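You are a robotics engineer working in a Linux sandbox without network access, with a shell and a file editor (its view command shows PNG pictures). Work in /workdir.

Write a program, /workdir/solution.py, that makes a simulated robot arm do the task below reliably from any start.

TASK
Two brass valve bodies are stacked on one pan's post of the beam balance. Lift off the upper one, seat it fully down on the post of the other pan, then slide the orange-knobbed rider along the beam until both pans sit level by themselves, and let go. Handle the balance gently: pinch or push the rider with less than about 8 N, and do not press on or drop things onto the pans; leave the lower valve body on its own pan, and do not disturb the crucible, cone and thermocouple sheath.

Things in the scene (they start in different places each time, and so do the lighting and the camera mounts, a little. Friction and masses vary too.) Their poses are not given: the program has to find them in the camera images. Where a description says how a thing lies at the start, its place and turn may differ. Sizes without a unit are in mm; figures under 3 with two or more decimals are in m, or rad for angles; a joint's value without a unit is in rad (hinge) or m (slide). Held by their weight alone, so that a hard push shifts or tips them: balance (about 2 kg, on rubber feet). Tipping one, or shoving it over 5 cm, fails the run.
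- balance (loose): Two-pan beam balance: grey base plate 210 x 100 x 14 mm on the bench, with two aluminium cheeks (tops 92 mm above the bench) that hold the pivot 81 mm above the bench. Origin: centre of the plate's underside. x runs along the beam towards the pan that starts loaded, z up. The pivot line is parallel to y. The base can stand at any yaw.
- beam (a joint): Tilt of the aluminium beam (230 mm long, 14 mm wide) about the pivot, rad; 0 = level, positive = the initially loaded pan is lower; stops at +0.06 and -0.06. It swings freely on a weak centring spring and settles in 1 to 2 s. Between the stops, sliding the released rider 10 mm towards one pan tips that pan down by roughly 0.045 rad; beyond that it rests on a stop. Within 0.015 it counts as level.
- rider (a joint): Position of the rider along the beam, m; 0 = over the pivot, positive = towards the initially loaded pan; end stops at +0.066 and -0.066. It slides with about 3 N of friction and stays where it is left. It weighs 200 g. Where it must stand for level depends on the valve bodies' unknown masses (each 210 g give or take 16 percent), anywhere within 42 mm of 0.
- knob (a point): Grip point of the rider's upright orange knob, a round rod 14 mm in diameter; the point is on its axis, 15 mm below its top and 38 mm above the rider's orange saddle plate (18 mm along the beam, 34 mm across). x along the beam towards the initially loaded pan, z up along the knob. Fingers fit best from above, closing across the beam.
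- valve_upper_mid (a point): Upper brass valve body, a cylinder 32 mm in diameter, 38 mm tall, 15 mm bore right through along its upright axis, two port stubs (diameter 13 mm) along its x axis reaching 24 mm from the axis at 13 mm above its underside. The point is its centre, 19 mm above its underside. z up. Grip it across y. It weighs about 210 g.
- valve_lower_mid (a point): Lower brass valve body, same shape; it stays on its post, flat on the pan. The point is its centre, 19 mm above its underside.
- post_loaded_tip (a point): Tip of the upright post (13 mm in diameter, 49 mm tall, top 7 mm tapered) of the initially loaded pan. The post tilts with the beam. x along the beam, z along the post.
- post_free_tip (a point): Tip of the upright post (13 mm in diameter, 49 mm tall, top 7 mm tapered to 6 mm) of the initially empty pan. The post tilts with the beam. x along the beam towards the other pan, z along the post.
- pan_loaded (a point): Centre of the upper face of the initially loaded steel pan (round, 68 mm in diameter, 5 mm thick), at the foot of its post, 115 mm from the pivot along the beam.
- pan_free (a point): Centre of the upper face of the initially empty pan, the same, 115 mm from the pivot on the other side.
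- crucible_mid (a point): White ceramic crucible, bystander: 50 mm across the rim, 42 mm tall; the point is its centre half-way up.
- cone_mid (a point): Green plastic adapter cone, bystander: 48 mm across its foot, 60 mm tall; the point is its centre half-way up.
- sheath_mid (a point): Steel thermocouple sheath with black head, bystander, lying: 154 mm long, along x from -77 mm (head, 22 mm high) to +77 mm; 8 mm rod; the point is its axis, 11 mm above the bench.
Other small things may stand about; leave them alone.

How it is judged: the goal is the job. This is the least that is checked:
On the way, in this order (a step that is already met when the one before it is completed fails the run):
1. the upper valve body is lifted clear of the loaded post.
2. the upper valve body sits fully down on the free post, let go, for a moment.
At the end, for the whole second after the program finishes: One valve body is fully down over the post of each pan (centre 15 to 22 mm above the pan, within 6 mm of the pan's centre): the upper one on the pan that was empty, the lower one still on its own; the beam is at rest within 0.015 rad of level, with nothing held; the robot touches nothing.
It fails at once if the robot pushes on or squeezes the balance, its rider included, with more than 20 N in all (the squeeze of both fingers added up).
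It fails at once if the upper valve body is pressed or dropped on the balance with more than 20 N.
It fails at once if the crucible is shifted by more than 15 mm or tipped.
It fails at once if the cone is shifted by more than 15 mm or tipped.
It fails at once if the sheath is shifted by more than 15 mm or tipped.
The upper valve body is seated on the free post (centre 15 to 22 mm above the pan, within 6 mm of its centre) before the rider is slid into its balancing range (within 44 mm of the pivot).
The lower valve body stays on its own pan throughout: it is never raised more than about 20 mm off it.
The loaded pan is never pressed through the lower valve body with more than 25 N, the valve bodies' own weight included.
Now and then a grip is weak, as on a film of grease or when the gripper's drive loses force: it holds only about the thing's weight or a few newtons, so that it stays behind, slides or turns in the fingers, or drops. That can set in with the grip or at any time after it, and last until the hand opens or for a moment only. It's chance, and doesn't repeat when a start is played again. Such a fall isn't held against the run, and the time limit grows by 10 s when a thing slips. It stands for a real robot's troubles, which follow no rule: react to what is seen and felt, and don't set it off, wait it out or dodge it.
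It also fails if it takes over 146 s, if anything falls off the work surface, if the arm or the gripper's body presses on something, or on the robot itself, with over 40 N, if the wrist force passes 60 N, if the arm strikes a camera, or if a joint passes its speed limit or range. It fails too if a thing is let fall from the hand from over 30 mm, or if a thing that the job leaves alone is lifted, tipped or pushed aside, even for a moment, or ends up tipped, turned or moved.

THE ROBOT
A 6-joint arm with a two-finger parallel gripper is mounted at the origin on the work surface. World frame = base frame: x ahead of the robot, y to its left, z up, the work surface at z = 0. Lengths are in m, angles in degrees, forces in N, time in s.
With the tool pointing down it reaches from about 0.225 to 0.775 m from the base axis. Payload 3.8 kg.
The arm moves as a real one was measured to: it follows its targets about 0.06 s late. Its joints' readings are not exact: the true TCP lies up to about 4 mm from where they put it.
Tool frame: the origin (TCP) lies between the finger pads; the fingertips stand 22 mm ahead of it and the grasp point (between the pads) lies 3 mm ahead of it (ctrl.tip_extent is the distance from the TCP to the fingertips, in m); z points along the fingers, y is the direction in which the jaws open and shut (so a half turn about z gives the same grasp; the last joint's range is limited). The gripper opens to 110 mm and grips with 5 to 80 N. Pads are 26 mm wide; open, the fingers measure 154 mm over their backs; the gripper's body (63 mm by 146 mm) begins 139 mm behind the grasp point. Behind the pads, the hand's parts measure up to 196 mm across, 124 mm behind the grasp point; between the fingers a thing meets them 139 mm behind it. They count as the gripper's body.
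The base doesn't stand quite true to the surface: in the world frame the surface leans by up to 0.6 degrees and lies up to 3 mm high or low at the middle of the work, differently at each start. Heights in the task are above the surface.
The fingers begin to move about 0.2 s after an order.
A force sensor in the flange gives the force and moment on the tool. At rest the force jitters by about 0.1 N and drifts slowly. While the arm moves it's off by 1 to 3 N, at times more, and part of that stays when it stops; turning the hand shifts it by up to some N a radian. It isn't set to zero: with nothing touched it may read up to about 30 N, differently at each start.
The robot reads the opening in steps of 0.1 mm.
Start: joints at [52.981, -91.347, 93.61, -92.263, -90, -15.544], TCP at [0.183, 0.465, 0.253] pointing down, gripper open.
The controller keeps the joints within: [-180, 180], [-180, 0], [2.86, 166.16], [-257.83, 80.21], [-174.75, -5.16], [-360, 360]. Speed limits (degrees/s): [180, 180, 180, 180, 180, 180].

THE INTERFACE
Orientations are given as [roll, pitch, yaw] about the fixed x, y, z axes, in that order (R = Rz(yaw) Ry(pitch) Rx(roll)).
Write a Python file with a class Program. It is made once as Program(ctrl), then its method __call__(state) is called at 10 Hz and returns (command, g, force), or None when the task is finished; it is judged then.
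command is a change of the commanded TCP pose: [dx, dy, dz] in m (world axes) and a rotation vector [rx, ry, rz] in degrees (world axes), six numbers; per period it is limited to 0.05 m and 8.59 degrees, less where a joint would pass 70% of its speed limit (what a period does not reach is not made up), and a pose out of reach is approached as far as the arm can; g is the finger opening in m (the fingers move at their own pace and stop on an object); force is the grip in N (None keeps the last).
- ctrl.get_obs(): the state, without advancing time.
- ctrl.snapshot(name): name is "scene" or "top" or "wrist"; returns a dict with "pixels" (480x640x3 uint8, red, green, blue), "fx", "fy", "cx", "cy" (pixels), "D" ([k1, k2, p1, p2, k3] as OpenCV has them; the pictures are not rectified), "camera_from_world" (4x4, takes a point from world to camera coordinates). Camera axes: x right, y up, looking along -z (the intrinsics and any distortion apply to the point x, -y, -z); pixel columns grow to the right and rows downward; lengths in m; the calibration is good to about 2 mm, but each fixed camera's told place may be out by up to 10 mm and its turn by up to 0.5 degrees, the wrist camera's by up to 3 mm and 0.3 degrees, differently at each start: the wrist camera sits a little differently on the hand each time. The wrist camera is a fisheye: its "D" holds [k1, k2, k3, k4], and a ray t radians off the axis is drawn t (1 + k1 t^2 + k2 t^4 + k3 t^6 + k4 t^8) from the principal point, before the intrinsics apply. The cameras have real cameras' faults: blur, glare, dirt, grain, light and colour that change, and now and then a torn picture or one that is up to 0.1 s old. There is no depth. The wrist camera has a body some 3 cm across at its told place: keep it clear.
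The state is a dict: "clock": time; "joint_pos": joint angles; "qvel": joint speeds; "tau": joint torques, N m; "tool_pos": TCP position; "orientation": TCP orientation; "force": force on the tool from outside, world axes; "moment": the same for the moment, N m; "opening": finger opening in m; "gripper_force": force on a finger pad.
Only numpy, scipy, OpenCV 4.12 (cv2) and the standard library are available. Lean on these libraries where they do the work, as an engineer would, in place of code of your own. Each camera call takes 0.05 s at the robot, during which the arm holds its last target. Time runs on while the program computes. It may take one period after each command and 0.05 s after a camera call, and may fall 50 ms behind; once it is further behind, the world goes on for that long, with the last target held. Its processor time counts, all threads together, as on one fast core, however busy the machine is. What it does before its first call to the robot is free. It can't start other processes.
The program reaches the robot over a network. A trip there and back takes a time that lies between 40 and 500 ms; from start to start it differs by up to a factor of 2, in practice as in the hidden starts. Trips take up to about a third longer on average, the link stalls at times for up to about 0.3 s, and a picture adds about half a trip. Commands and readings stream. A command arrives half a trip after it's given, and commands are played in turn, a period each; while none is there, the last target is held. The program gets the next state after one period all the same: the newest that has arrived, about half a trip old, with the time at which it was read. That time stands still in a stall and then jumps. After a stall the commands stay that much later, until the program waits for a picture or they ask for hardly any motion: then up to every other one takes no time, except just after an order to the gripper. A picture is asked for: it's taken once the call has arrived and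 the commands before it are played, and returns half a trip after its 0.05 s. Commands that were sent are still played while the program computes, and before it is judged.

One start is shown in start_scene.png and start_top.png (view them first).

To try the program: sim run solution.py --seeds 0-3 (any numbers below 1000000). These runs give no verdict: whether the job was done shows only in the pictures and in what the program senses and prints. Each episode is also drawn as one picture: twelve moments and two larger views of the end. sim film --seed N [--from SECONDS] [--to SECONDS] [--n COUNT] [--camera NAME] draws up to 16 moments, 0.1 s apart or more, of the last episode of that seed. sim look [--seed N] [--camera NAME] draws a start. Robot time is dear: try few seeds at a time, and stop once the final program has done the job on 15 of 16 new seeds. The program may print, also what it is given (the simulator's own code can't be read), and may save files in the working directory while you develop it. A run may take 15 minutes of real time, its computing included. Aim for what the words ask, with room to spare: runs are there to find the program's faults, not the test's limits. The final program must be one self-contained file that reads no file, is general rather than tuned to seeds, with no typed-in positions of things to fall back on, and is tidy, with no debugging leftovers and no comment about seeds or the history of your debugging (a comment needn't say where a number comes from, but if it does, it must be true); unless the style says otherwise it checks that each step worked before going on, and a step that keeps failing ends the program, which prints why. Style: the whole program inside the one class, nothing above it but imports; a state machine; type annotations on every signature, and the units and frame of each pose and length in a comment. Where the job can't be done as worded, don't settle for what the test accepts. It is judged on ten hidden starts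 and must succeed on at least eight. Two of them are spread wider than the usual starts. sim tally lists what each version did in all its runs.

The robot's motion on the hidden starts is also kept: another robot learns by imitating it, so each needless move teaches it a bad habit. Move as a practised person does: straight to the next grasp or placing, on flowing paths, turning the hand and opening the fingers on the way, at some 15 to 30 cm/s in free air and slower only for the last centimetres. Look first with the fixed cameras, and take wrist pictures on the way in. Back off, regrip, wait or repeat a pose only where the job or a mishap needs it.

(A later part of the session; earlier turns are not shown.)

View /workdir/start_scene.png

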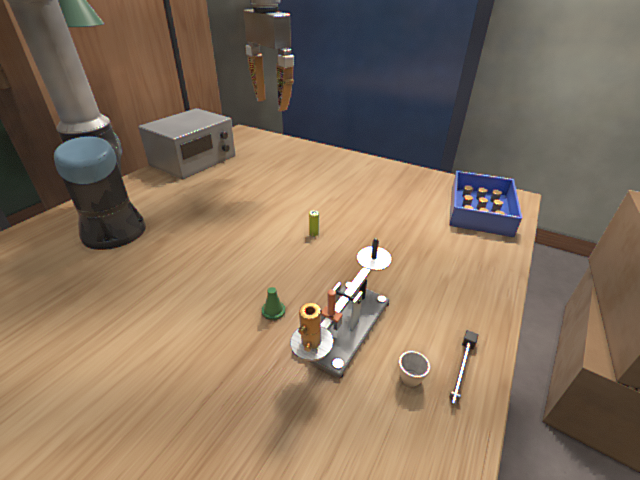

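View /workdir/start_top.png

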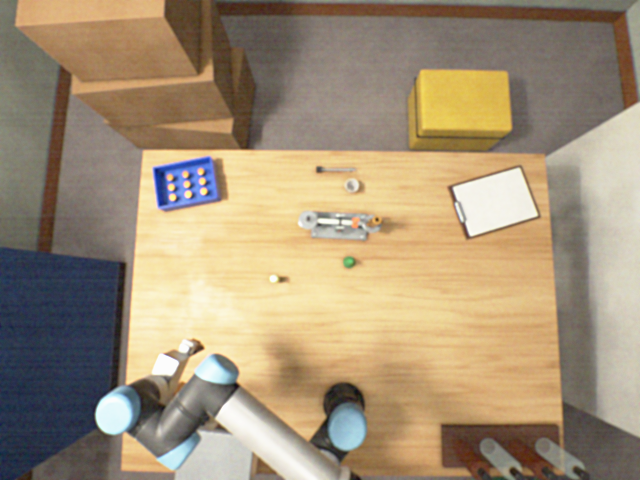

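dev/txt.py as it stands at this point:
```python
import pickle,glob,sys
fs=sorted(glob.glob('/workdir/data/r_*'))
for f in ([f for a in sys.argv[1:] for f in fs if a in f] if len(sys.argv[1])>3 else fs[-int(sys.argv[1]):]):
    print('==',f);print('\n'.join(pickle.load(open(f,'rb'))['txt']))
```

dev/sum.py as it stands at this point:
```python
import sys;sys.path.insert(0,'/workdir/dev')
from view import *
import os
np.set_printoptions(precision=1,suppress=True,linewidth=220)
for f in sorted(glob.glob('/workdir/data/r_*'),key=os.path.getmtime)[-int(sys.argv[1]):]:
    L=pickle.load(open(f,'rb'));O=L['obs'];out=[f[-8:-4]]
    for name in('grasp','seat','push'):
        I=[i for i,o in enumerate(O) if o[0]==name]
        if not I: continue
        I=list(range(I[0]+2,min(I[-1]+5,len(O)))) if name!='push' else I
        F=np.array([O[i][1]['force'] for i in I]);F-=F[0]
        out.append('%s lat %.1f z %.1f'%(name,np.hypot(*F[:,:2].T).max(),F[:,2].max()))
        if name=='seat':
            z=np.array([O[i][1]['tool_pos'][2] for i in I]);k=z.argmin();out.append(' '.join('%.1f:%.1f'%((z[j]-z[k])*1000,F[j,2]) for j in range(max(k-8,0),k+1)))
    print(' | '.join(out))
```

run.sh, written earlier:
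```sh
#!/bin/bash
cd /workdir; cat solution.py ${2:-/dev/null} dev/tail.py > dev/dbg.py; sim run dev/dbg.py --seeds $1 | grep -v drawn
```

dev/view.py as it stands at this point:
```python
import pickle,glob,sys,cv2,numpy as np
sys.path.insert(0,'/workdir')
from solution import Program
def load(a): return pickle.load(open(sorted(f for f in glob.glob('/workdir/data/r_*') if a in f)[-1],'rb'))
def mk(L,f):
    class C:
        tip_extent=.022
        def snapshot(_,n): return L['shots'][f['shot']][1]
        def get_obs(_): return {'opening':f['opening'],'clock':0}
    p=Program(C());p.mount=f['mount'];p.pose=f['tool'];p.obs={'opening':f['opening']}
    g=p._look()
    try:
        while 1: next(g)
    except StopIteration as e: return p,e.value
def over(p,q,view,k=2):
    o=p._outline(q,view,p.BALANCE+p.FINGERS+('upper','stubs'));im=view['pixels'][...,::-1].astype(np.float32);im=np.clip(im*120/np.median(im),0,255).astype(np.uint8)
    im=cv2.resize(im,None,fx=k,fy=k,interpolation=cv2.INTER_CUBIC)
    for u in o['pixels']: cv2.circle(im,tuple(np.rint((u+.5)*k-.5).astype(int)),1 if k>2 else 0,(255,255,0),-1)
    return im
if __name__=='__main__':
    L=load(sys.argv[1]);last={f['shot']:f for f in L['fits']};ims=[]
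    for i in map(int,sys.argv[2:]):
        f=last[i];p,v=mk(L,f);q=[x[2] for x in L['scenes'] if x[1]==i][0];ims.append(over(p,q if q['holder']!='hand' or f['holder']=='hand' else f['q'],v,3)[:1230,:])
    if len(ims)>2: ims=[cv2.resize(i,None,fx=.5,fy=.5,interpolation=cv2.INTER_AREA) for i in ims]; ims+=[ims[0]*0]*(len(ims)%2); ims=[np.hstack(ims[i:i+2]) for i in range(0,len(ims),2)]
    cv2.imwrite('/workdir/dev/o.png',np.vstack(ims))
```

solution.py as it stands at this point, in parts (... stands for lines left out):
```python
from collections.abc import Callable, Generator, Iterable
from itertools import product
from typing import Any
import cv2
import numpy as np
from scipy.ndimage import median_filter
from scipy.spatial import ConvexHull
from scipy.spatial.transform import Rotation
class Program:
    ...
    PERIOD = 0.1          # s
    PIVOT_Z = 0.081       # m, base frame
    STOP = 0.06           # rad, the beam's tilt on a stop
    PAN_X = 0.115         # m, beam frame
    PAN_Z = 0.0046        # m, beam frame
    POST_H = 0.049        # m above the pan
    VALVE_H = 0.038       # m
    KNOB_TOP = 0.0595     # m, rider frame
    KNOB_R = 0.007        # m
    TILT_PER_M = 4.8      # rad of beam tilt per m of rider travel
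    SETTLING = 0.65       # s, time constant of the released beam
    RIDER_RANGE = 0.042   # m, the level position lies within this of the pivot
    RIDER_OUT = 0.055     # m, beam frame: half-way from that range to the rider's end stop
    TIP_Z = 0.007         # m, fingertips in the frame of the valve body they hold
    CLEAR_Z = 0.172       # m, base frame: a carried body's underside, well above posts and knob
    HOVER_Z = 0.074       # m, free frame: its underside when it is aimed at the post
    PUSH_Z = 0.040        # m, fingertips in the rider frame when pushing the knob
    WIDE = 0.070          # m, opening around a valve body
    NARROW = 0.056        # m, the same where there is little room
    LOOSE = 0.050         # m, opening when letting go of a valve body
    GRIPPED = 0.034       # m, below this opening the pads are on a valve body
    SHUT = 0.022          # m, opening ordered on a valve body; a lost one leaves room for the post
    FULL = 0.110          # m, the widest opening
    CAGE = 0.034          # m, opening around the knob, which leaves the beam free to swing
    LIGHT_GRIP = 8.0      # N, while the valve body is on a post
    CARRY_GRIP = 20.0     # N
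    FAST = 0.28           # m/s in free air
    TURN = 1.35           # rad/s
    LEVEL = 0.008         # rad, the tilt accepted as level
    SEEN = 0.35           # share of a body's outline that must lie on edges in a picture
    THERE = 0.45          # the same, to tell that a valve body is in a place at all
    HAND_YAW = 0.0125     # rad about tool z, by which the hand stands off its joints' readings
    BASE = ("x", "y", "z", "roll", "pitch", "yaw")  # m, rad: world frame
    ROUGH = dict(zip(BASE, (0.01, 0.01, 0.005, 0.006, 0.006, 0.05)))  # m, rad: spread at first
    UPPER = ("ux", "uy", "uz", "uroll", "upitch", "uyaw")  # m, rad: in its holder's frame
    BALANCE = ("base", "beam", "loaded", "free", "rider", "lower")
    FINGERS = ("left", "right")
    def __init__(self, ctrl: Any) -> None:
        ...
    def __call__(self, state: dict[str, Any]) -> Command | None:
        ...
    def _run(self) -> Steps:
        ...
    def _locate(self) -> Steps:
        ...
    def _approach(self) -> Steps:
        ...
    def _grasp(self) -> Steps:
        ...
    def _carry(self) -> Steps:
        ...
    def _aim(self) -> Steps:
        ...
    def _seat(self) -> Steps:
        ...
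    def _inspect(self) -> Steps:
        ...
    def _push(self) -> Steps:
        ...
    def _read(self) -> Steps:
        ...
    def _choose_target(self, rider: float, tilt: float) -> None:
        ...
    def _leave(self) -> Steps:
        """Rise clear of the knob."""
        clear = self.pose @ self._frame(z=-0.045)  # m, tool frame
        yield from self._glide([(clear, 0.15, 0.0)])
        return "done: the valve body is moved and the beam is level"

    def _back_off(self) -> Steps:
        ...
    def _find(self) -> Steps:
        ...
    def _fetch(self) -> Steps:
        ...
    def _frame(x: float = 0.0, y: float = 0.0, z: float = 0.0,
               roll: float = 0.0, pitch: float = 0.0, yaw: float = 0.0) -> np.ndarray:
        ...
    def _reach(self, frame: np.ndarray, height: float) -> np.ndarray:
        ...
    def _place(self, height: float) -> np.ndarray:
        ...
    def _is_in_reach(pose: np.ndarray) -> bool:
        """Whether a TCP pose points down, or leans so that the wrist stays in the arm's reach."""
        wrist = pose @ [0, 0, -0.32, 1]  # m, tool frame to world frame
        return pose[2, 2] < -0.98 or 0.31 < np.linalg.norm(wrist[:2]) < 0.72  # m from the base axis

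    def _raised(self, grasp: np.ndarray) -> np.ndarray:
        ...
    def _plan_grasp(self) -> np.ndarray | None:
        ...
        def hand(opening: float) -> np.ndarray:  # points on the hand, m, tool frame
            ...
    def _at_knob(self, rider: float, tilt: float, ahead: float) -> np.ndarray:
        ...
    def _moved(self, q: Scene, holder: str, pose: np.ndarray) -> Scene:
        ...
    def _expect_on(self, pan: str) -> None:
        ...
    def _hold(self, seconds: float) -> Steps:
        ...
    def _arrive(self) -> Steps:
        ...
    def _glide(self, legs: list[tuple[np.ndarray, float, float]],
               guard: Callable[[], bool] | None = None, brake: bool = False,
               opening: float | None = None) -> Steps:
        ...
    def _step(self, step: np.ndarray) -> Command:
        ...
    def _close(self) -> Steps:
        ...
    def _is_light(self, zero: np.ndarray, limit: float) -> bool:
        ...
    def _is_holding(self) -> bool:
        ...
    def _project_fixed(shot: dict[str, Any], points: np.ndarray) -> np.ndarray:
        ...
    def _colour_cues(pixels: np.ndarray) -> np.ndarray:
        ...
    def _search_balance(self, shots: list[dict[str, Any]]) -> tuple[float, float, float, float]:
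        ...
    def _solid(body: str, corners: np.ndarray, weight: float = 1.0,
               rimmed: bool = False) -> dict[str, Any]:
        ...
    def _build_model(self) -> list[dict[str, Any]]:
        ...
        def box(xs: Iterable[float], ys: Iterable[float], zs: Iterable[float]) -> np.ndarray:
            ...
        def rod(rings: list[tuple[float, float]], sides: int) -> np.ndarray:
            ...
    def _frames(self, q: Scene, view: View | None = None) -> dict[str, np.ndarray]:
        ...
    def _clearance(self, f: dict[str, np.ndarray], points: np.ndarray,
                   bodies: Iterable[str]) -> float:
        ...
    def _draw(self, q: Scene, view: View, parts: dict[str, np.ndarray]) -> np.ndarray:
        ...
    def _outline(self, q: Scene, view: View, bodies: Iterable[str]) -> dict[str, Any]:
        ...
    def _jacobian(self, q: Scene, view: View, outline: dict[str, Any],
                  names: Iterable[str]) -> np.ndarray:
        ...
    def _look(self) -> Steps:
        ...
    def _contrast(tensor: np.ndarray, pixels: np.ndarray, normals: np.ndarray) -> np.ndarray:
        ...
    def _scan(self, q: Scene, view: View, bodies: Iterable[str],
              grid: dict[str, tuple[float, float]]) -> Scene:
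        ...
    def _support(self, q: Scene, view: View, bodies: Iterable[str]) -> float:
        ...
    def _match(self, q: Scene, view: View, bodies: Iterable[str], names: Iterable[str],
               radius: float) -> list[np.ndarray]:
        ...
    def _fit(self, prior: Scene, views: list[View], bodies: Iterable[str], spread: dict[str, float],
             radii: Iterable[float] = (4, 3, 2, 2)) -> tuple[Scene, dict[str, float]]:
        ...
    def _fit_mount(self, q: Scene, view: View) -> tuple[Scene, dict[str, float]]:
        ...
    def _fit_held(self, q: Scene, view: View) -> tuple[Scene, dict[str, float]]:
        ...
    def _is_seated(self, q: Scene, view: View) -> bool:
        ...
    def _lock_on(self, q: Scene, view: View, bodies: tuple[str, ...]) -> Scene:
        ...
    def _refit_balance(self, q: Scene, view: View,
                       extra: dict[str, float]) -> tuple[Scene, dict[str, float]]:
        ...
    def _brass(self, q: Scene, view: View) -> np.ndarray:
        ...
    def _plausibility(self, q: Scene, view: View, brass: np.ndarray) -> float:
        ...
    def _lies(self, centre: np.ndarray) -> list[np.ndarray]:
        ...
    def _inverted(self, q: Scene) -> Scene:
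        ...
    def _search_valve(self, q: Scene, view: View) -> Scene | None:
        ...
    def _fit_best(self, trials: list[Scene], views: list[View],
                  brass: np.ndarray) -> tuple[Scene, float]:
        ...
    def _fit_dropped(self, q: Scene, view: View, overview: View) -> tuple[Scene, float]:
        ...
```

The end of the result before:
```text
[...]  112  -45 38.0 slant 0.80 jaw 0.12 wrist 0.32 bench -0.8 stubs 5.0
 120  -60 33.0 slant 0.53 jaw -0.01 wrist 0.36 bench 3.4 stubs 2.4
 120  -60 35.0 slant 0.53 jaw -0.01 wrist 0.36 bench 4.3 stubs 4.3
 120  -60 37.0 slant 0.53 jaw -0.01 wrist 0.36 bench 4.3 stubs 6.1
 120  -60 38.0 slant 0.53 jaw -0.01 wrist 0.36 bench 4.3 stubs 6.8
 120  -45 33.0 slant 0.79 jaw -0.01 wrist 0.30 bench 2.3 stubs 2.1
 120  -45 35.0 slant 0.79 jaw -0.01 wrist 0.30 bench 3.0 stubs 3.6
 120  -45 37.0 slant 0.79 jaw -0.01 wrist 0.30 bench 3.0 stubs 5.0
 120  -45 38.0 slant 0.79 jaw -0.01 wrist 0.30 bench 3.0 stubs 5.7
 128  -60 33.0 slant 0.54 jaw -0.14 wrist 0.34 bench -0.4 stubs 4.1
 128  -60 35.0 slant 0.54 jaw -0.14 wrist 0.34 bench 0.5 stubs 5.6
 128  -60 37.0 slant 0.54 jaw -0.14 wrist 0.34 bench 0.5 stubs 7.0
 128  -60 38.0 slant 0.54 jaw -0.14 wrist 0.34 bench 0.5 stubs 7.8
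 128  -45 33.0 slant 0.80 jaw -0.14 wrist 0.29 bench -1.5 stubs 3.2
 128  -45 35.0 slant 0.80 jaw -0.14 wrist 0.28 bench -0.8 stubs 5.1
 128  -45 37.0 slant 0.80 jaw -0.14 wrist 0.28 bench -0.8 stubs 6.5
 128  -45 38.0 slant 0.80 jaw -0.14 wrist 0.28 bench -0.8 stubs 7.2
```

```bash
cd /workdir && sed -i 's/0.31 < np.linalg.norm(wrist/0.28 < np.linalg.norm(wrist/' solution.py; dev/run.sh 31 dev/inj.py; python3 dev/txt.py 1 | grep -v '^   .*uroll'; python3 dev/sum.py 1; ls -t pics | head -1
```

```text
seed 31: ran (49.12 s, 1.8 s of it while the program computed)
  peaks (forces smoothed over 0.04 s; joint_speed as a share of its limit): {'wrist_N': 8.96, 'joint_speed': 0.47}
  printed:
    inject at 14
    done: the valve body is moved and the beam is level
    data/r_222086_8349.pkl locate approach grasp carry aim find fetch carry aim seat inspect push read push read push read leave | tilt -0.0019 
1 run
== /workdir/data/r_222086_8349.pkl
0.0 LOCATE op 110.6 gf 0.0 
0.0 APPROACH op 110.6 gf 0.0 
   5.4 mx=1.0 my=2.6 mz=-1.0 | lef 0.62 rig 0.68
   5.4 x=571.6 y=-57.4 z=-1.5 roll=-1.7 pitch=3.2 yaw=6110.2 | bas 0.63 bea 0.74 loa 0.71 fre 0.70 rid 0.56 low 0.53 upp 0.72
   5.4 x=571.5 y=-57.4 z=-1.5 roll=-1.9 pitch=2.3 yaw=6110.3 rider=59.4 lx=0.4 ly=-0.3 ux=0.3 uy=-0.0 uyaw=456.0 | bas 0.62 bea 0.80 loa 0.74 fre 0.65 rid 0.83 low 0.61 upp 0.72 stu 0.27
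5.4 GRASP op 70.0 gf 0.0 
7.7 CARRY op 29.9 gf 8.0 
9.6 AIM op 29.1 gf 20.0 
11.1 FIND op 22.1 gf 0.0 
   13.1 x=572.1 y=-59.6 z=-0.6 roll=-6.4 pitch=-5.9 yaw=6112.5 | bas 0.80 bea 0.81 loa 0.79 fre 0.77 rid 0.80 low 0.74
   13.1 x=572.0 y=-59.7 z=-0.7 roll=-7.4 pitch=-7.1 yaw=6113.1 tilt=52.5 rider=60.1 | bas 0.81 bea 0.82 loa 0.82 fre 0.78 rid 0.80 low 0.73 upp 0.11
   13.1 ux=0.8 uy=-0.4 uz=-1.1 | upp 0.13
   13.1 ux=0.3 uy=-0.3 uz=38.8 | upp 0.31
13.1 FETCH op 110.0 gf 0.0 
   16.2 x=571.5 y=-59.5 z=-1.2 roll=-11.1 pitch=-5.2 yaw=6112.5 | bas 0.69 bea 0.77 loa 0.37 fre 0.60 rid 0.54 low 0.69
20.6 CARRY op 29.9 gf 7.6 
23.7 AIM op 28.9 gf 20.0 
   24.7 x=573.0 y=-58.0 z=-0.4 roll=-4.5 pitch=-5.6 yaw=6114.6 | bas 0.71 bea 0.76 loa 0.00 fre 0.84 rid 0.00 low 0.00
   24.7 uy=0.1 upitch=11.8 uz=-18.7 | upp 0.50 stu 0.13
24.7 SEAT op 29.9 gf 8.1 
28.6 INSPECT op 29.9 gf 8.0 
   31.7 x=573.2 y=-57.1 z=-1.0 roll=-0.5 pitch=-11.5 yaw=6113.8 tilt=58.7 rider=60.3 | bas 0.68 bea 0.88 loa 0.63 fre 0.81 rid 0.68 low 0.43 upp 0.62
   31.7 ux=0.7 uy=-0.0 uz=-1.2 | upp 0.63
31.7 PUSH op 34.0 gf 0.0 target 0.0
35.8 READ op 34.0 gf 0.0 
   36.7 x=573.3 y=-56.9 z=-0.4 roll=1.0 pitch=-10.7 yaw=6113.4 tilt=-59.9 rider=0.2 | bas 0.65 bea 0.71 loa 0.81 fre 0.85 rid 0.80 low 0.56 upp 0.72
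   37.5 x=573.3 y=-56.9 z=-0.4 roll=0.9 pitch=-10.7 yaw=6113.4 tilt=-60.1 rider=0.2 | bas 0.67 bea 0.71 loa 0.81 fre 0.85 rid 0.82 low 0.54 upp 0.72
37.5 PUSH op 34.0 gf 0.0 target 23.1
40.3 READ op 34.0 gf 0.0 
   41.1 x=573.3 y=-57.0 z=-0.6 roll=0.7 pitch=-13.7 yaw=6113.6 tilt=46.5 rider=23.9 | bas 0.61 bea 0.77 loa 0.68 fre 0.88 rid 0.78 low 0.47 upp 0.63
   42.1 x=573.5 y=-56.9 z=-0.4 roll=1.1 pitch=-15.0 yaw=6113.7 tilt=43.8 rider=23.8 | bas 0.62 bea 0.76 loa 0.69 fre 0.87 rid 0.75 low 0.49 upp 0.63
42.1 PUSH op 34.0 gf 0.0 target 14.8
44.3 READ op 34.0 gf 0.0 
   45.1 x=573.4 y=-56.9 z=-0.5 roll=0.5 pitch=-13.7 yaw=6113.9 tilt=-14.7 rider=15.0 | bas 0.64 bea 0.78 loa 0.71 fre 0.88 rid 0.74 low 0.54 upp 0.69
   45.9 x=573.4 y=-56.9 z=-0.3 roll=0.7 pitch=-12.9 yaw=6113.6 tilt=-5.5 rider=14.9 | bas 0.62 bea 0.77 loa 0.72 fre 0.88 rid 0.72 low 0.52 upp 0.67
   46.7 x=573.4 y=-56.9 z=-0.4 roll=1.0 pitch=-12.9 yaw=6113.5 tilt=-1.9 rider=14.9 | bas 0.63 bea 0.77 loa 0.73 fre 0.86 rid 0.70 low 0.51 upp 0.69
46.7 LEAVE op 34.0 gf 0.0 
END done: the valve body is moved and the beam is level 47.3
8349 | grasp lat 1.5 z 1.6 | seat lat 8.3 z 4.7 | 1.5:2.5 0.1:3.5 0.0:3.6 0.0:3.4 0.0:3.8 0.0:3.5 0.0:3.7 0.0:3.4 0.0:3.7 | push lat 7.6 z 3.4
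film_40_31.png
```

View /workdir/pics/film_40_31.png

```bash
cd /workdir && cat dev/sum.py dev/frc.py; python3 dev/frc.py 8349 24.5 36
```

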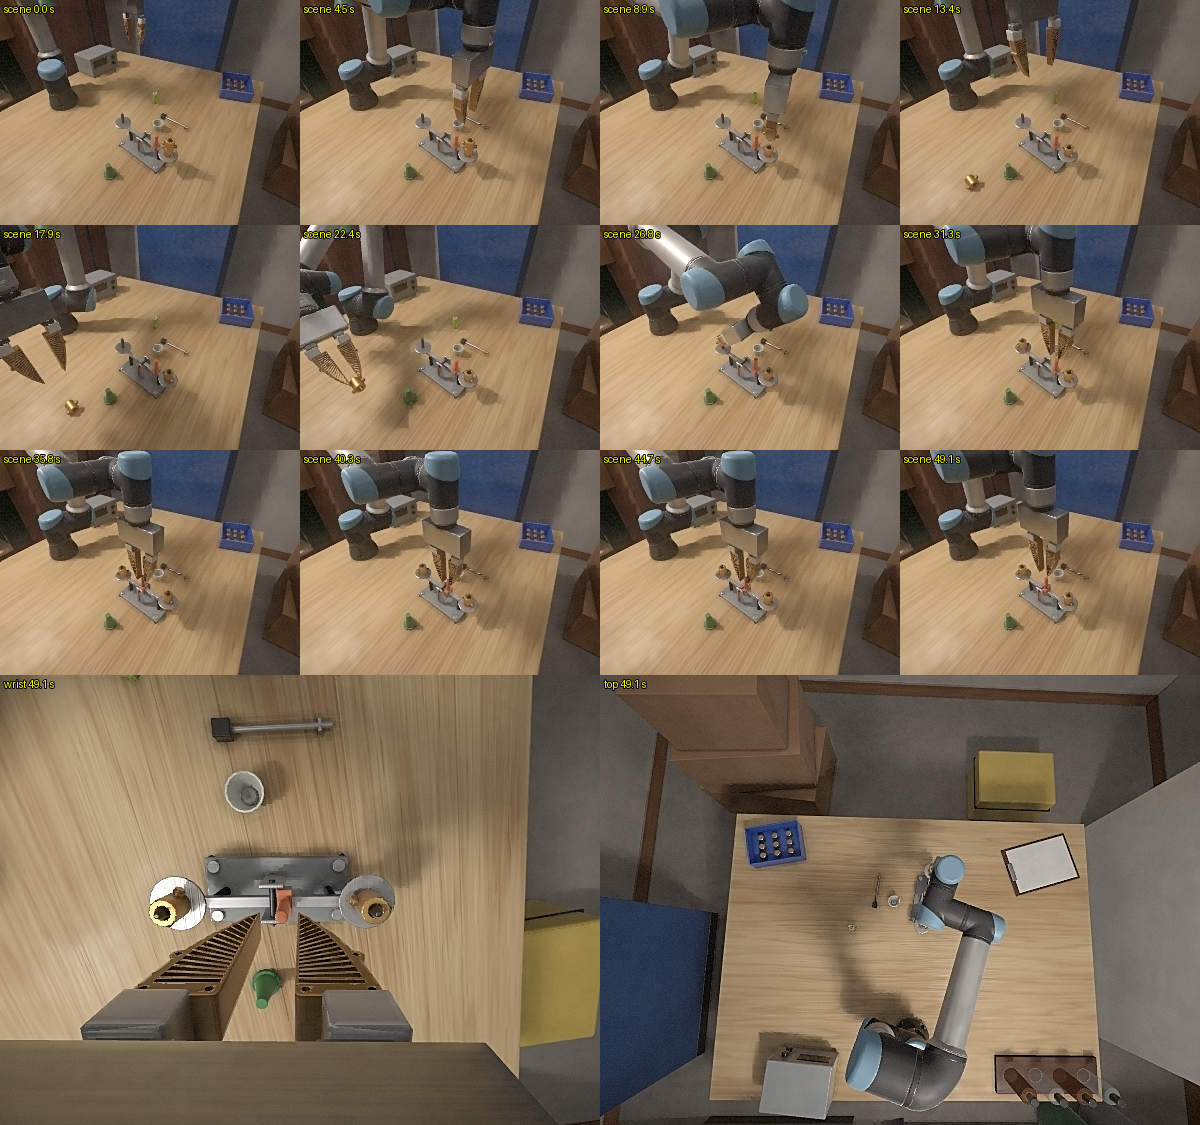

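```text
import sys;sys.path.insert(0,'/workdir/dev')
from view import *
import os
np.set_printoptions(precision=1,suppress=True,linewidth=220)
for f in sorted(glob.glob('/workdir/data/r_*'),key=os.path.getmtime)[-int(sys.argv[1]):]:
    L=pickle.load(open(f,'rb'));O=L['obs'];out=[f[-8:-4]]
    for name in('grasp','seat','push'):
        I=[i for i,o in enumerate(O) if o[0]==name]
        if not I: continue
        I=list(range(I[0]+2,min(I[-1]+5,len(O)))) if name!='push' else I
        F=np.array([O[i][1]['force'] for i in I]);F-=F[0]
        out.append('%s lat %.1f z %.1f'%(name,np.hypot(*F[:,:2].T).max(),F[:,2].max()))
        if name=='seat':
            z=np.array([O[i][1]['tool_pos'][2] for i in I]);k=z.argmin();out.append(' '.join('%.1f:%.1f'%((z[j]-z[k])*1000,F[j,2]) for j in range(max(k-8,0),k+1)))
    print(' | '.join(out))
import sys;sys.path.insert(0,'/workdir/dev')
from view import *
np.set_printoptions(precision=1,suppress=True)
L=load(sys.argv[1]);a,b=map(float,sys.argv[2:4]);f0=None
for s,st,pose,r in L['obs']:
    if a<=st['clock']<=b:
        f0=st['force'] if f0 is None else f0
        print(s,'%.2f'%st['clock'],st['tool_pos']*1000,'cmd z %.1f'%(pose[2,3]*1000),st['force']-f0,'%.1f %.1f'%(st['opening']*1000,st['gripper_force']))
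seat 24.80 [473.1 -40.1 205.2] cmd z 202.0 [0. 0. 0.] 29.9 8.1
seat 24.91 [473.1 -40.1 205.2] cmd z 196.2 [ 0.2  0.2 -0.5] 29.9 8.1
seat 25.01 [473.1 -40.1 205.2] cmd z 189.6 [-0.3  0.4 -0.3] 29.9 8.1
seat 25.11 [473.  -40.1 205.2] cmd z 183.8 [ 0.2  0.1 -0. ] 29.9 8.1
seat 25.20 [473.1 -40.2 205.2] cmd z 180.6 [-0.2  0.2  0.2] 29.9 8.1
seat 25.29 [473.1 -40.1 205.1] cmd z 179.5 [-0.1  0.1 -0. ] 29.9 8.1
seat 25.38 [473.  -40.1 204.2] cmd z 177.6 [-0.7 -0.2 -0.1] 29.9 8.1
seat 25.48 [472.6 -40.  200.7] cmd z 174.6 [-0.6  0.7  0.5] 29.9 8.1
seat 25.55 [472.2 -39.9 196.8] cmd z 170.9 [-0.1  0.3  0.8] 29.9 8.1
seat 25.65 [471.4 -39.8 190.4] cmd z 167.1 [0.5 0.6 0.5] 29.9 8.1
seat 25.75 [470.8 -39.6 184.5] cmd z 163.3 [ 0.1  1.5 -0.2] 29.9 8.1
seat 25.87 [470.3 -39.5 180.6] cmd z 159.5 [-0.1  0.7  2. ] 29.9 8.1
seat 26.00 [470.1 -39.5 178.8] cmd z 155.8 [-0.5  0.6  3.7] 29.9 8.1
seat 26.11 [469.9 -39.5 176.4] cmd z 152.0 [-0.7  0.3  4.2] 29.9 8.1
seat 26.21 [469.8 -39.4 173. ] cmd z 148.2 [ 1.8 -0.3  0.5] 29.9 8.1
seat 26.31 [469.9 -39.4 169.1] cmd z 144.4 [2.3 0.7 0.6] 29.9 8.0
seat 26.39 [469.8 -39.4 165.9] cmd z 140.6 [1.8 1.  1.2] 29.9 8.0
seat 26.47 [469.6 -39.4 163.1] cmd z 136.9 [3.2 1.9 2. ] 29.9 8.0
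seat 26.57 [469.5 -39.2 159.3] cmd z 133.2 [2.5 1.6 2. ] 29.9 8.0
seat 26.71 [469.2 -39.3 153.9] cmd z 130.2 [2.  2.  2.6] 29.9 8.0
seat 26.74 [469.2 -39.3 152.7] cmd z 128.3 [2.4 2.1 2. ] 29.9 8.0
seat 26.84 [469.  -39.2 148.9] cmd z 127.5 [2.3 1.8 2.5] 29.9 8.0
seat 26.99 [468.8 -39.2 143.2] cmd z 127.4 [4.1 1.7 2. ] 29.9 8.0
seat 27.07 [468.7 -39.2 140.4] cmd z 127.4 [4.6 1.9 2.3] 29.9 8.0
seat 27.20 [468.5 -39.2 135.4] cmd z 127.4 [4.6 1.1 2.2] 29.9 8.0
seat 27.27 [468.4 -39.2 132.7] cmd z 127.4 [4.4 1.4 1.4] 29.9 8.0
seat 27.38 [468.4 -39.2 129.8] cmd z 127.4 [6.2 1.  1.6] 29.9 8.0
seat 27.43 [468.4 -39.2 128.6] cmd z 127.4 [7.6 0.3 2. ] 29.9 8.0
seat 27.61 [468.5 -39.3 127.2] cmd z 127.4 [8.4 0.5 3. ] 29.9 8.0
seat 27.71 [468.5 -39.3 127.2] cmd z 127.4 [8.4 0.7 3.1] 29.9 8.0
seat 27.79 [468.5 -39.3 127.2] cmd z 127.4 [8.3 0.5 2.9] 29.9 8.0
seat 27.86 [468.5 -39.3 127.2] cmd z 127.4 [8.2 0.7 3.3] 29.9 8.0
seat 27.98 [468.5 -39.3 127.2] cmd z 127.4 [8.5 0.6 3. ] 29.9 8.0
seat 28.06 [468.5 -39.3 127.2] cmd z 127.4 [8.4 0.6 3.2] 29.9 8.0
seat 28.15 [468.5 -39.3 127.2] cmd z 127.4 [8.2 0.7 2.9] 29.9 8.0
seat 28.29 [468.5 -39.3 127.2] cmd z 127.4 [8.1 0.7 3.2] 29.9 8.0
seat 28.41 [468.5 -39.3 127.2] cmd z 127.4 [8.2 0.4 2.8] 29.9 8.0
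seat 28.50 [468.5 -39.3 127.2] cmd z 127.4 [8.2 1.  3.3] 29.9 8.0
inspect 28.59 [468.5 -39.3 127.2] cmd z 128.1 [8.3 0.5 3.2] 29.9 8.0
inspect 28.63 [468.5 -39.3 127.2] cmd z 134.0 [8.5 1.  3.2] 29.9 8.0
inspect 28.78 [468.5 -39.3 127.2] cmd z 146.0 [8.1 0.6 3. ] 29.9 8.0
inspect 28.88 [468.5 -39.3 127.2] cmd z 160.7 [8.  0.4 3.1] 29.9 8.0
inspect 28.98 [468.5 -39.3 127.2] cmd z 172.7 [8.1 0.6 3.1] 29.9 8.0
inspect 29.11 [467.7 -39.3 127.4] cmd z 178.6 [-0.2  0.   2.3] 46.2 0.0
inspect 29.21 [467.7 -39.3 127.7] cmd z 179.3 [-0.  -0.3  2. ] 49.5 0.0
inspect 29.31 [467.6 -39.3 130.7] cmd z 179.3 [-0.4  0.1  1.4] 49.9 0.0
inspect 29.41 [467.6 -39.3 139.1] cmd z 179.3 [0.6 0.3 0.9] 50.1 0.0
inspect 29.51 [467.7 -39.3 152.4] cmd z 179.3 [-0.5 -0.   2. ] 50.1 0.0
inspect 29.58 [467.9 -39.3 162.9] cmd z 179.3 [0.3 1.  0.7] 50.1 0.0
inspect 29.71 [469.3 -39.7 175.3] cmd z 179.3 [-0.3  0.3  2. ] 50.1 0.0
inspect 29.81 [473.6 -40.5 178.8] cmd z 179.3 [-1.4  0.3  1.5] 50.1 0.0
inspect 29.91 [481.5 -41.9 179.1] cmd z 179.3 [-0.7  0.5  0.8] 50.1 0.0
inspect 29.96 [486.7 -42.7 179. ] cmd z 179.3 [-2.1  1.5  0.6] 50.1 0.0
inspect 30.06 [498.9 -44.7 179. ] cmd z 179.3 [-0.3  1.3  1.1] 50.1 0.0
inspect 30.19 [515.9 -47.5 179. ] cmd z 179.3 [-0.5  1.2  1.6] 50.1 0.0
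inspect 30.31 [530.7 -49.9 179. ] cmd z 179.3 [-1.2  2.3  2.3] 50.1 0.0
inspect 30.41 [543.5 -52.1 179.1] cmd z 179.3 [0.2 1.  2.8] 50.1 0.0
inspect 30.48 [552.  -53.6 179.2] cmd z 179.3 [-0.9  1.5  4. ] 39.6 0.0
inspect 30.57 [564.7 -55.6 179.1] cmd z 179.3 [-1.7  2.   3.4] 34.7 0.0
inspect 30.65 [574.3 -57.3 179.2] cmd z 179.3 [-0.7  2.8  2. ] 34.1 0.0
inspect 30.81 [594.4 -60.6 179.2] cmd z 179.3 [-0.6  3.   3.6] 34.0 0.0
push 30.91 [607.  -62.8 179.2] cmd z 179.0 [-5.1  1.9  3.7] 34.0 0.0
push 31.77 [633.4 -67.5 179.3] cmd z 176.5 [-1.9  2.6  3.6] 34.0 0.0
push 31.88 [633.4 -67.5 179.3] cmd z 171.0 [-1.9  2.9  3.7] 34.0 0.0
push 31.95 [633.4 -67.5 179.3] cmd z 163.3 [-1.4  2.7  3.6] 34.0 0.0
push 32.05 [633.4 -67.5 179.3] cmd z 155.1 [-1.9  2.5  3.9] 34.0 0.0
push 32.17 [633.4 -67.5 179.3] cmd z 147.3 [-1.8  2.5  4. ] 34.0 0.0
push 32.26 [633.4 -67.5 179.2] cmd z 141.8 [-1.9  2.5  4.1] 34.0 0.0
push 32.36 [633.3 -67.5 178.5] cmd z 139.4 [-1.2  1.9  3.9] 34.0 0.0
push 32.46 [632.9 -67.4 175.5] cmd z 139.2 [-1.5  2.   5.2] 34.0 0.0
push 32.57 [632.  -67.2 168.9] cmd z 140.0 [-0.7  2.5  4.5] 34.0 0.0
push 32.62 [631.3 -67.1 164.4] cmd z 141.7 [-1.   3.   3.3] 34.0 0.0
push 32.73 [630.  -66.8 156.3] cmd z 143.5 [-1.5  2.3  3.9] 34.0 0.0
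push 32.86 [628.5 -66.5 146.3] cmd z 145.2 [-2.3  2.6  4.3] 34.0 0.0
push 32.96 [627.7 -66.3 141.3] cmd z 146.0 [-1.8  1.8  3.7] 34.0 0.0
push 33.06 [627.4 -66.3 139.3] cmd z 146.1 [-1.5  2.2  3.2] 34.0 0.0
push 33.13 [627.2 -66.3 139.2] cmd z 146.0 [-1.2  2.2  3.4] 34.0 0.0
push 33.22 [626.3 -66.1 139.8] cmd z 145.8 [-1.3  2.   3.2] 34.0 0.0
push 33.31 [624.3 -65.7 141. ] cmd z 145.5 [-0.9  2.2  3.1] 34.0 0.0
push 33.40 [622.  -65.4 142.8] cmd z 145.1 [1.9 1.9 2. ] 34.0 1.5
push 33.47 [620.4 -65.1 144.1] cmd z 144.7 [2.4 1.9 3.4] 34.0 1.5
push 33.61 [617.8 -64.7 146. ] cmd z 144.4 [1.6 1.8 4.1] 34.0 1.5
push 33.77 [616.8 -64.5 146.4] cmd z 144.0 [1.9 2.1 4.7] 34.0 1.5
push 33.85 [615.7 -64.3 146.3] cmd z 143.6 [2.2 2.5 4.5] 34.0 1.5
push 33.94 [613.1 -63.9 146.1] cmd z 143.2 [2.5 1.8 4.9] 34.0 1.5
push 34.00 [610.8 -63.5 146. ] cmd z 142.8 [1.8 2.2 6.1] 34.0 1.5
push 34.17 [601.9 -62.  145.4] cmd z 142.4 [2.3 1.8 6.5] 34.0 1.5
push 34.27 [596.9 -61.1 145. ] cmd z 142.1 [2.4 2.2 6.9] 34.0 1.5
push 34.37 [591.6 -60.2 144.8] cmd z 141.9 [1.9 1.4 6.9] 34.0 1.5
push 34.47 [586.2 -59.3 144.4] cmd z 141.8 [1.8 1.6 7.1] 34.0 1.5
push 34.48 [585.3 -59.2 144.3] cmd z 141.8 [2.1 2.1 7. ] 34.0 1.5
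push 34.58 [579.9 -58.2 143.9] cmd z 141.8 [1.6 1.4 7.1] 34.0 1.5
push 34.77 [569.6 -56.4 143.1] cmd z 141.8 [1.6 1.2 6.9] 34.0 1.5
push 34.88 [564.7 -55.6 142.8] cmd z 141.9 [1.4 1.9 6.5] 34.0 1.5
push 34.94 [562.  -55.1 142.6] cmd z 141.9 [1.4 2.  6.4] 34.0 1.5
push 35.03 [559.5 -54.7 142.4] cmd z 142.0 [1.5 1.8 6.3] 34.0 1.4
push 35.13 [558.2 -54.5 142.3] cmd z 142.0 [1.  2.  6.4] 34.0 1.4
push 35.25 [558.4 -54.5 142.2] cmd z 142.0 [-0.3  2.3  5. ] 34.0 0.9
push 35.34 [559.8 -54.7 141.9] cmd z 142.0 [-0.9  2.6  3.1] 34.0 0.0
push 35.48 [563.5 -55.3 141.9] cmd z 142.0 [-2.   2.7  4. ] 34.0 0.0
push 35.56 [567.1 -56.  141.9] cmd z 142.0 [-1.5  2.7  3.3] 34.0 0.0
push 35.66 [570.3 -56.5 141.9] cmd z 142.0 [-1.7  2.4  3.4] 34.0 0.0
push 35.74 [571.4 -56.8 141.9] cmd z 142.0 [-1.6  2.8  3.9] 34.0 0.0
read 35.79 [571.5 -56.7 141.9] cmd z 142.0 [-1.6  2.3  3.5] 34.0 0.0
read 35.94 [571.5 -56.7 142. ] cmd z 142.0 [-1.4  2.3  3.5] 34.0 0.0
```

```bash
cd /workdir && python3 - <<'EOF'
s=open('solution.py').read()
a='''return "done: the valve body is moved and the beam is level"'''
assert a in s
s=s.replace(a,'''return f"done: the valve body is moved and the beam's tilt is {self.scene['tilt']:.4f} rad"''')
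open('solution.py','w').write(s)
EOF
awk 'length>100' solution.py; sed -n 1,125p solution.py; sim run solution.py --seeds 100-103
```

```text
from collections.abc import Callable, Generator, Iterable
from itertools import product
from typing import Any

import cv2
import numpy as np
from scipy.ndimage import median_filter
from scipy.spatial import ConvexHull
from scipy.spatial.transform import Rotation


class Program:
    """Moves the upper valve body to the free post, then levels the balance with its rider.

    Units are m, rad, N and s unless stated. A pose is a 4x4 matrix, in the world frame unless
    stated. Frames:
      base          centre of the plate's underside, x towards the initially loaded pan, z up
      beam          at the pivot, tilting with the beam
      loaded, free  centre of a pan's upper face, axes as the beam
      rider         the beam frame, moved along x to the rider
      lower, upper  centre of a valve body's underside, x along its stubs, z along its bore
      tool          the TCP, z along the fingers; hand is the same with z pointing back
    """

    Command = tuple[np.ndarray, float, float]  # pose step (m, deg; world axes), opening m, grip N
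    Steps = Generator[Command, None, Any]
    Scene = dict[str, Any]                     # the estimated quantities, see __init__
    View = dict[str, Any]                      # a wrist picture with its edge maps and poses

    PERIOD = 0.1          # s
    PIVOT_Z = 0.081       # m, base frame
    STOP = 0.06           # rad, the beam's tilt on a stop
    PAN_X = 0.115         # m, beam frame
    PAN_Z = 0.0046        # m, beam frame
    POST_H = 0.049        # m above the pan
    VALVE_H = 0.038       # m
    KNOB_TOP = 0.0595     # m, rider frame
    KNOB_R = 0.007        # m
    TILT_PER_M = 4.8      # rad of beam tilt per m of rider travel
    SETTLING = 0.65       # s, time constant of the released beam
    RIDER_RANGE = 0.042   # m, the level position lies within this of the pivot
    RIDER_OUT = 0.055     # m, beam frame: half-way from that range to the rider's end stop

    TIP_Z = 0.007         # m, fingertips in the frame of the valve body they hold
    CLEAR_Z = 0.172       # m, base frame: a carried body's underside, well above posts and knob
    HOVER_Z = 0.074       # m, free frame: its underside when it is aimed at the post
    PUSH_Z = 0.040        # m, fingertips in the rider frame when pushing the knob
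    WIDE = 0.070          # m, opening around a valve body
    NARROW = 0.056        # m, the same where there is little room
    LOOSE = 0.050         # m, opening when letting go of a valve body
    GRIPPED = 0.034       # m, below this opening the pads are on a valve body
    SHUT = 0.022          # m, opening ordered on a valve body; a lost one leaves room for the post
    FULL = 0.110          # m, the widest opening
    CAGE = 0.034          # m, opening around the knob, which leaves the beam free to swing
    LIGHT_GRIP = 8.0      # N, while the valve body is on a post
    CARRY_GRIP = 20.0     # N
    FAST = 0.28           # m/s in free air
    TURN = 1.35           # rad/s
    LEVEL = 0.008         # rad, the tilt accepted as level
    SEEN = 0.35           # share of a body's outline that must lie on edges in a picture
    THERE = 0.45          # the same, to tell that a valve body is in a place at all
    HAND_YAW = 0.0125     # rad about tool z, by which the hand stands off its joints' readings

    BASE = ("x", "y", "z", "roll", "pitch", "yaw")  # m, rad: world frame
    ROUGH = dict(zip(BASE, (0.01, 0.01, 0.005, 0.006, 0.006, 0.05)))  # m, rad: spread at first
    UPPER = ("ux", "uy", "uz", "uroll", "upitch", "uyaw")  # m, rad: in its holder's frame
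    BALANCE = ("base", "beam", "loaded", "free", "rider", "lower")
    FINGERS = ("left", "right")

    def __init__(self, ctrl: Any) -> None:
        self.ctrl = ctrl
        self.solids = self._build_model()
        # BASE: the balance's pose; tilt, rider: its joints; lx, ly: the lower valve body on its
        # pan; mx, my, mz: the wrist camera's offset from its told place, tool frame. The upper
        # valve body's pose in the frame named by holder is that of UPPER times the pose lie;
        # is_inverted: that pose stands at the end far from the stubs.
        names = self.BASE + self.UPPER + ("rider", "lx", "ly", "mx", "my", "mz")
        self.scene = dict.fromkeys(names, 0.0) | {
            "tilt": self.STOP, "holder": "loaded", "uz": self.VALVE_H, "lie": np.eye(4),
            "is_inverted": False}
        self.obs: dict[str, Any] = {}
        self.pose = np.eye(4)                  # commanded TCP pose, world frame
        self.mount: np.ndarray | None = None   # told wrist camera pose, tool frame
        self.opening, self.grip = self.FULL, self.LIGHT_GRIP
        self.held_at = np.zeros(3)             # m, world frame: the TCP when last gripping
        self.overview: Program.View = {}       # the picture in which a dropped body was found
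        self.target = 0.0                      # m, beam frame: where to push the rider next
        self.side = -1                         # direction of the last push along beam x
        self.give = {-1: 0.0019, 1: 0.0019}    # m by which a push falls short, per direction
        self.bounds = [-self.RIDER_RANGE, self.RIDER_RANGE]  # m, beam frame: around level
        self.tries: dict[str, int] = {}
        self.machine = self._run()

    def __call__(self, state: dict[str, Any]) -> Command | None:
        self.obs = state
        if state["gripper_force"] > 0.2:
            self.held_at = state["tool_pos"]
        return next(self.machine, None)

    # ------------------------------------------------------------------ state machine

    def _run(self) -> Steps:
        """Each state yields commands and returns the name of the next state."""
        states = {  # name: (method, how often it may be entered)
            "locate": (self._locate, 3), "approach": (self._approach, 6),
            "grasp": (self._grasp, 5), "carry": (self._carry, 5), "aim": (self._aim, 10),
            "seat": (self._seat, 5), "inspect": (self._inspect, 5), "push": (self._push, 9),
            "read": (self._read, 12), "leave": (self._leave, 1), "find": (self._find, 6),
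            "fetch": (self._fetch, 5),
        }
        self.pose = self._frame(*self.obs["tool_pos"], *np.radians(self.obs["orientation"]))
        name = "locate"
        while name in states:
            method, limit = states[name]
            self.tries[name] = self.tries.get(name, 0) + 1
            if self.tries[name] > limit:
                name = f"stopped: step '{name}' did not work in {limit} tries"
            else:
                name = yield from method()
        print(name)

    def _locate(self) -> Steps:
        """Find the balance roughly in the fixed cameras."""
        score, x, y, yaw = self._search_balance([self.ctrl.snapshot(n) for n in ("top", "scene")])
        if score < 1.5:
seed 100: ran (24.48 s, 0.47 s of it while the program computed)
  peaks (forces smoothed over 0.04 s; joint_speed as a share of its limit): {'wrist_N': 4.82, 'joint_speed': 0.37}
  printed:
    done: the valve body is moved and the beam's tilt is -0.0094 rad
seed 101: ran (28.56 s, 0.53 s of it while the program computed)
  peaks (forces smoothed over 0.04 s; joint_speed as a share of its limit): {'wrist_N': 4.88, 'joint_speed': 0.37}
  printed:
    done: the valve body is moved and the beam's tilt is 0.0052 rad
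seed 102: ran (33.97 s, 0.42 s of it while the program computed)
  peaks (forces smoothed over 0.04 s; joint_speed as a share of its limit): {'wrist_N': 4.69, 'joint_speed': 0.31}
  printed:
    done: the valve body is moved and the beam's tilt is 0.0010 rad
seed 103: ran (28.22 s, 0.46 s of it while the program computed)
  peaks (forces smoothed over 0.04 s; joint_speed as a share of its limit): {'wrist_N': 4.91, 'joint_speed': 0.39}
  printed:
    done: the valve body is moved and the beam's tilt is 0.0002 rad
seed 100 drawn, picture: /workdir/pics/film_44_100.png
seed 101 drawn, picture: /workdir/pics/film_44_101.png
seed 102 drawn, picture: /workdir/pics/film_44_102.png
seed 103 drawn, picture: /workdir/pics/film_44_103.png
4 run
```

View /workdir/pics/film_44_100.png

```bash
cd /workdir && cat > dev/ends.py <<'EOF'
import sys,glob,cv2,numpy as np
ims=[]
for s in sys.argv[1:]:
    im=cv2.imread(sorted(glob.glob('/workdir/pics/film_*_%s.png'%s))[-1])
    a=cv2.resize(im[675+90:675+330,110:450],None,fx=1.4,fy=1.4,interpolation=cv2.INTER_CUBIC)
    b=cv2.resize(np.vstack([im[60:200,60:260],im[510:650,960:1160]]),(240,a.shape[0]),interpolation=cv2.INTER_CUBIC)
    c=np.hstack([a,b]);cv2.putText(c,s,(5,22),0,.8,(0,255,255),2);ims.append(c)
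ims+=[ims[0]*0]*(len(ims)%2)
cv2.imwrite('/workdir/dev/o.png',np.vstack([np.hstack(ims[i:i+2]) for i in range(0,len(ims),2)]))
EOF
python3 dev/ends.py 100 101 102 103
```

View /workdir/dev/o.png

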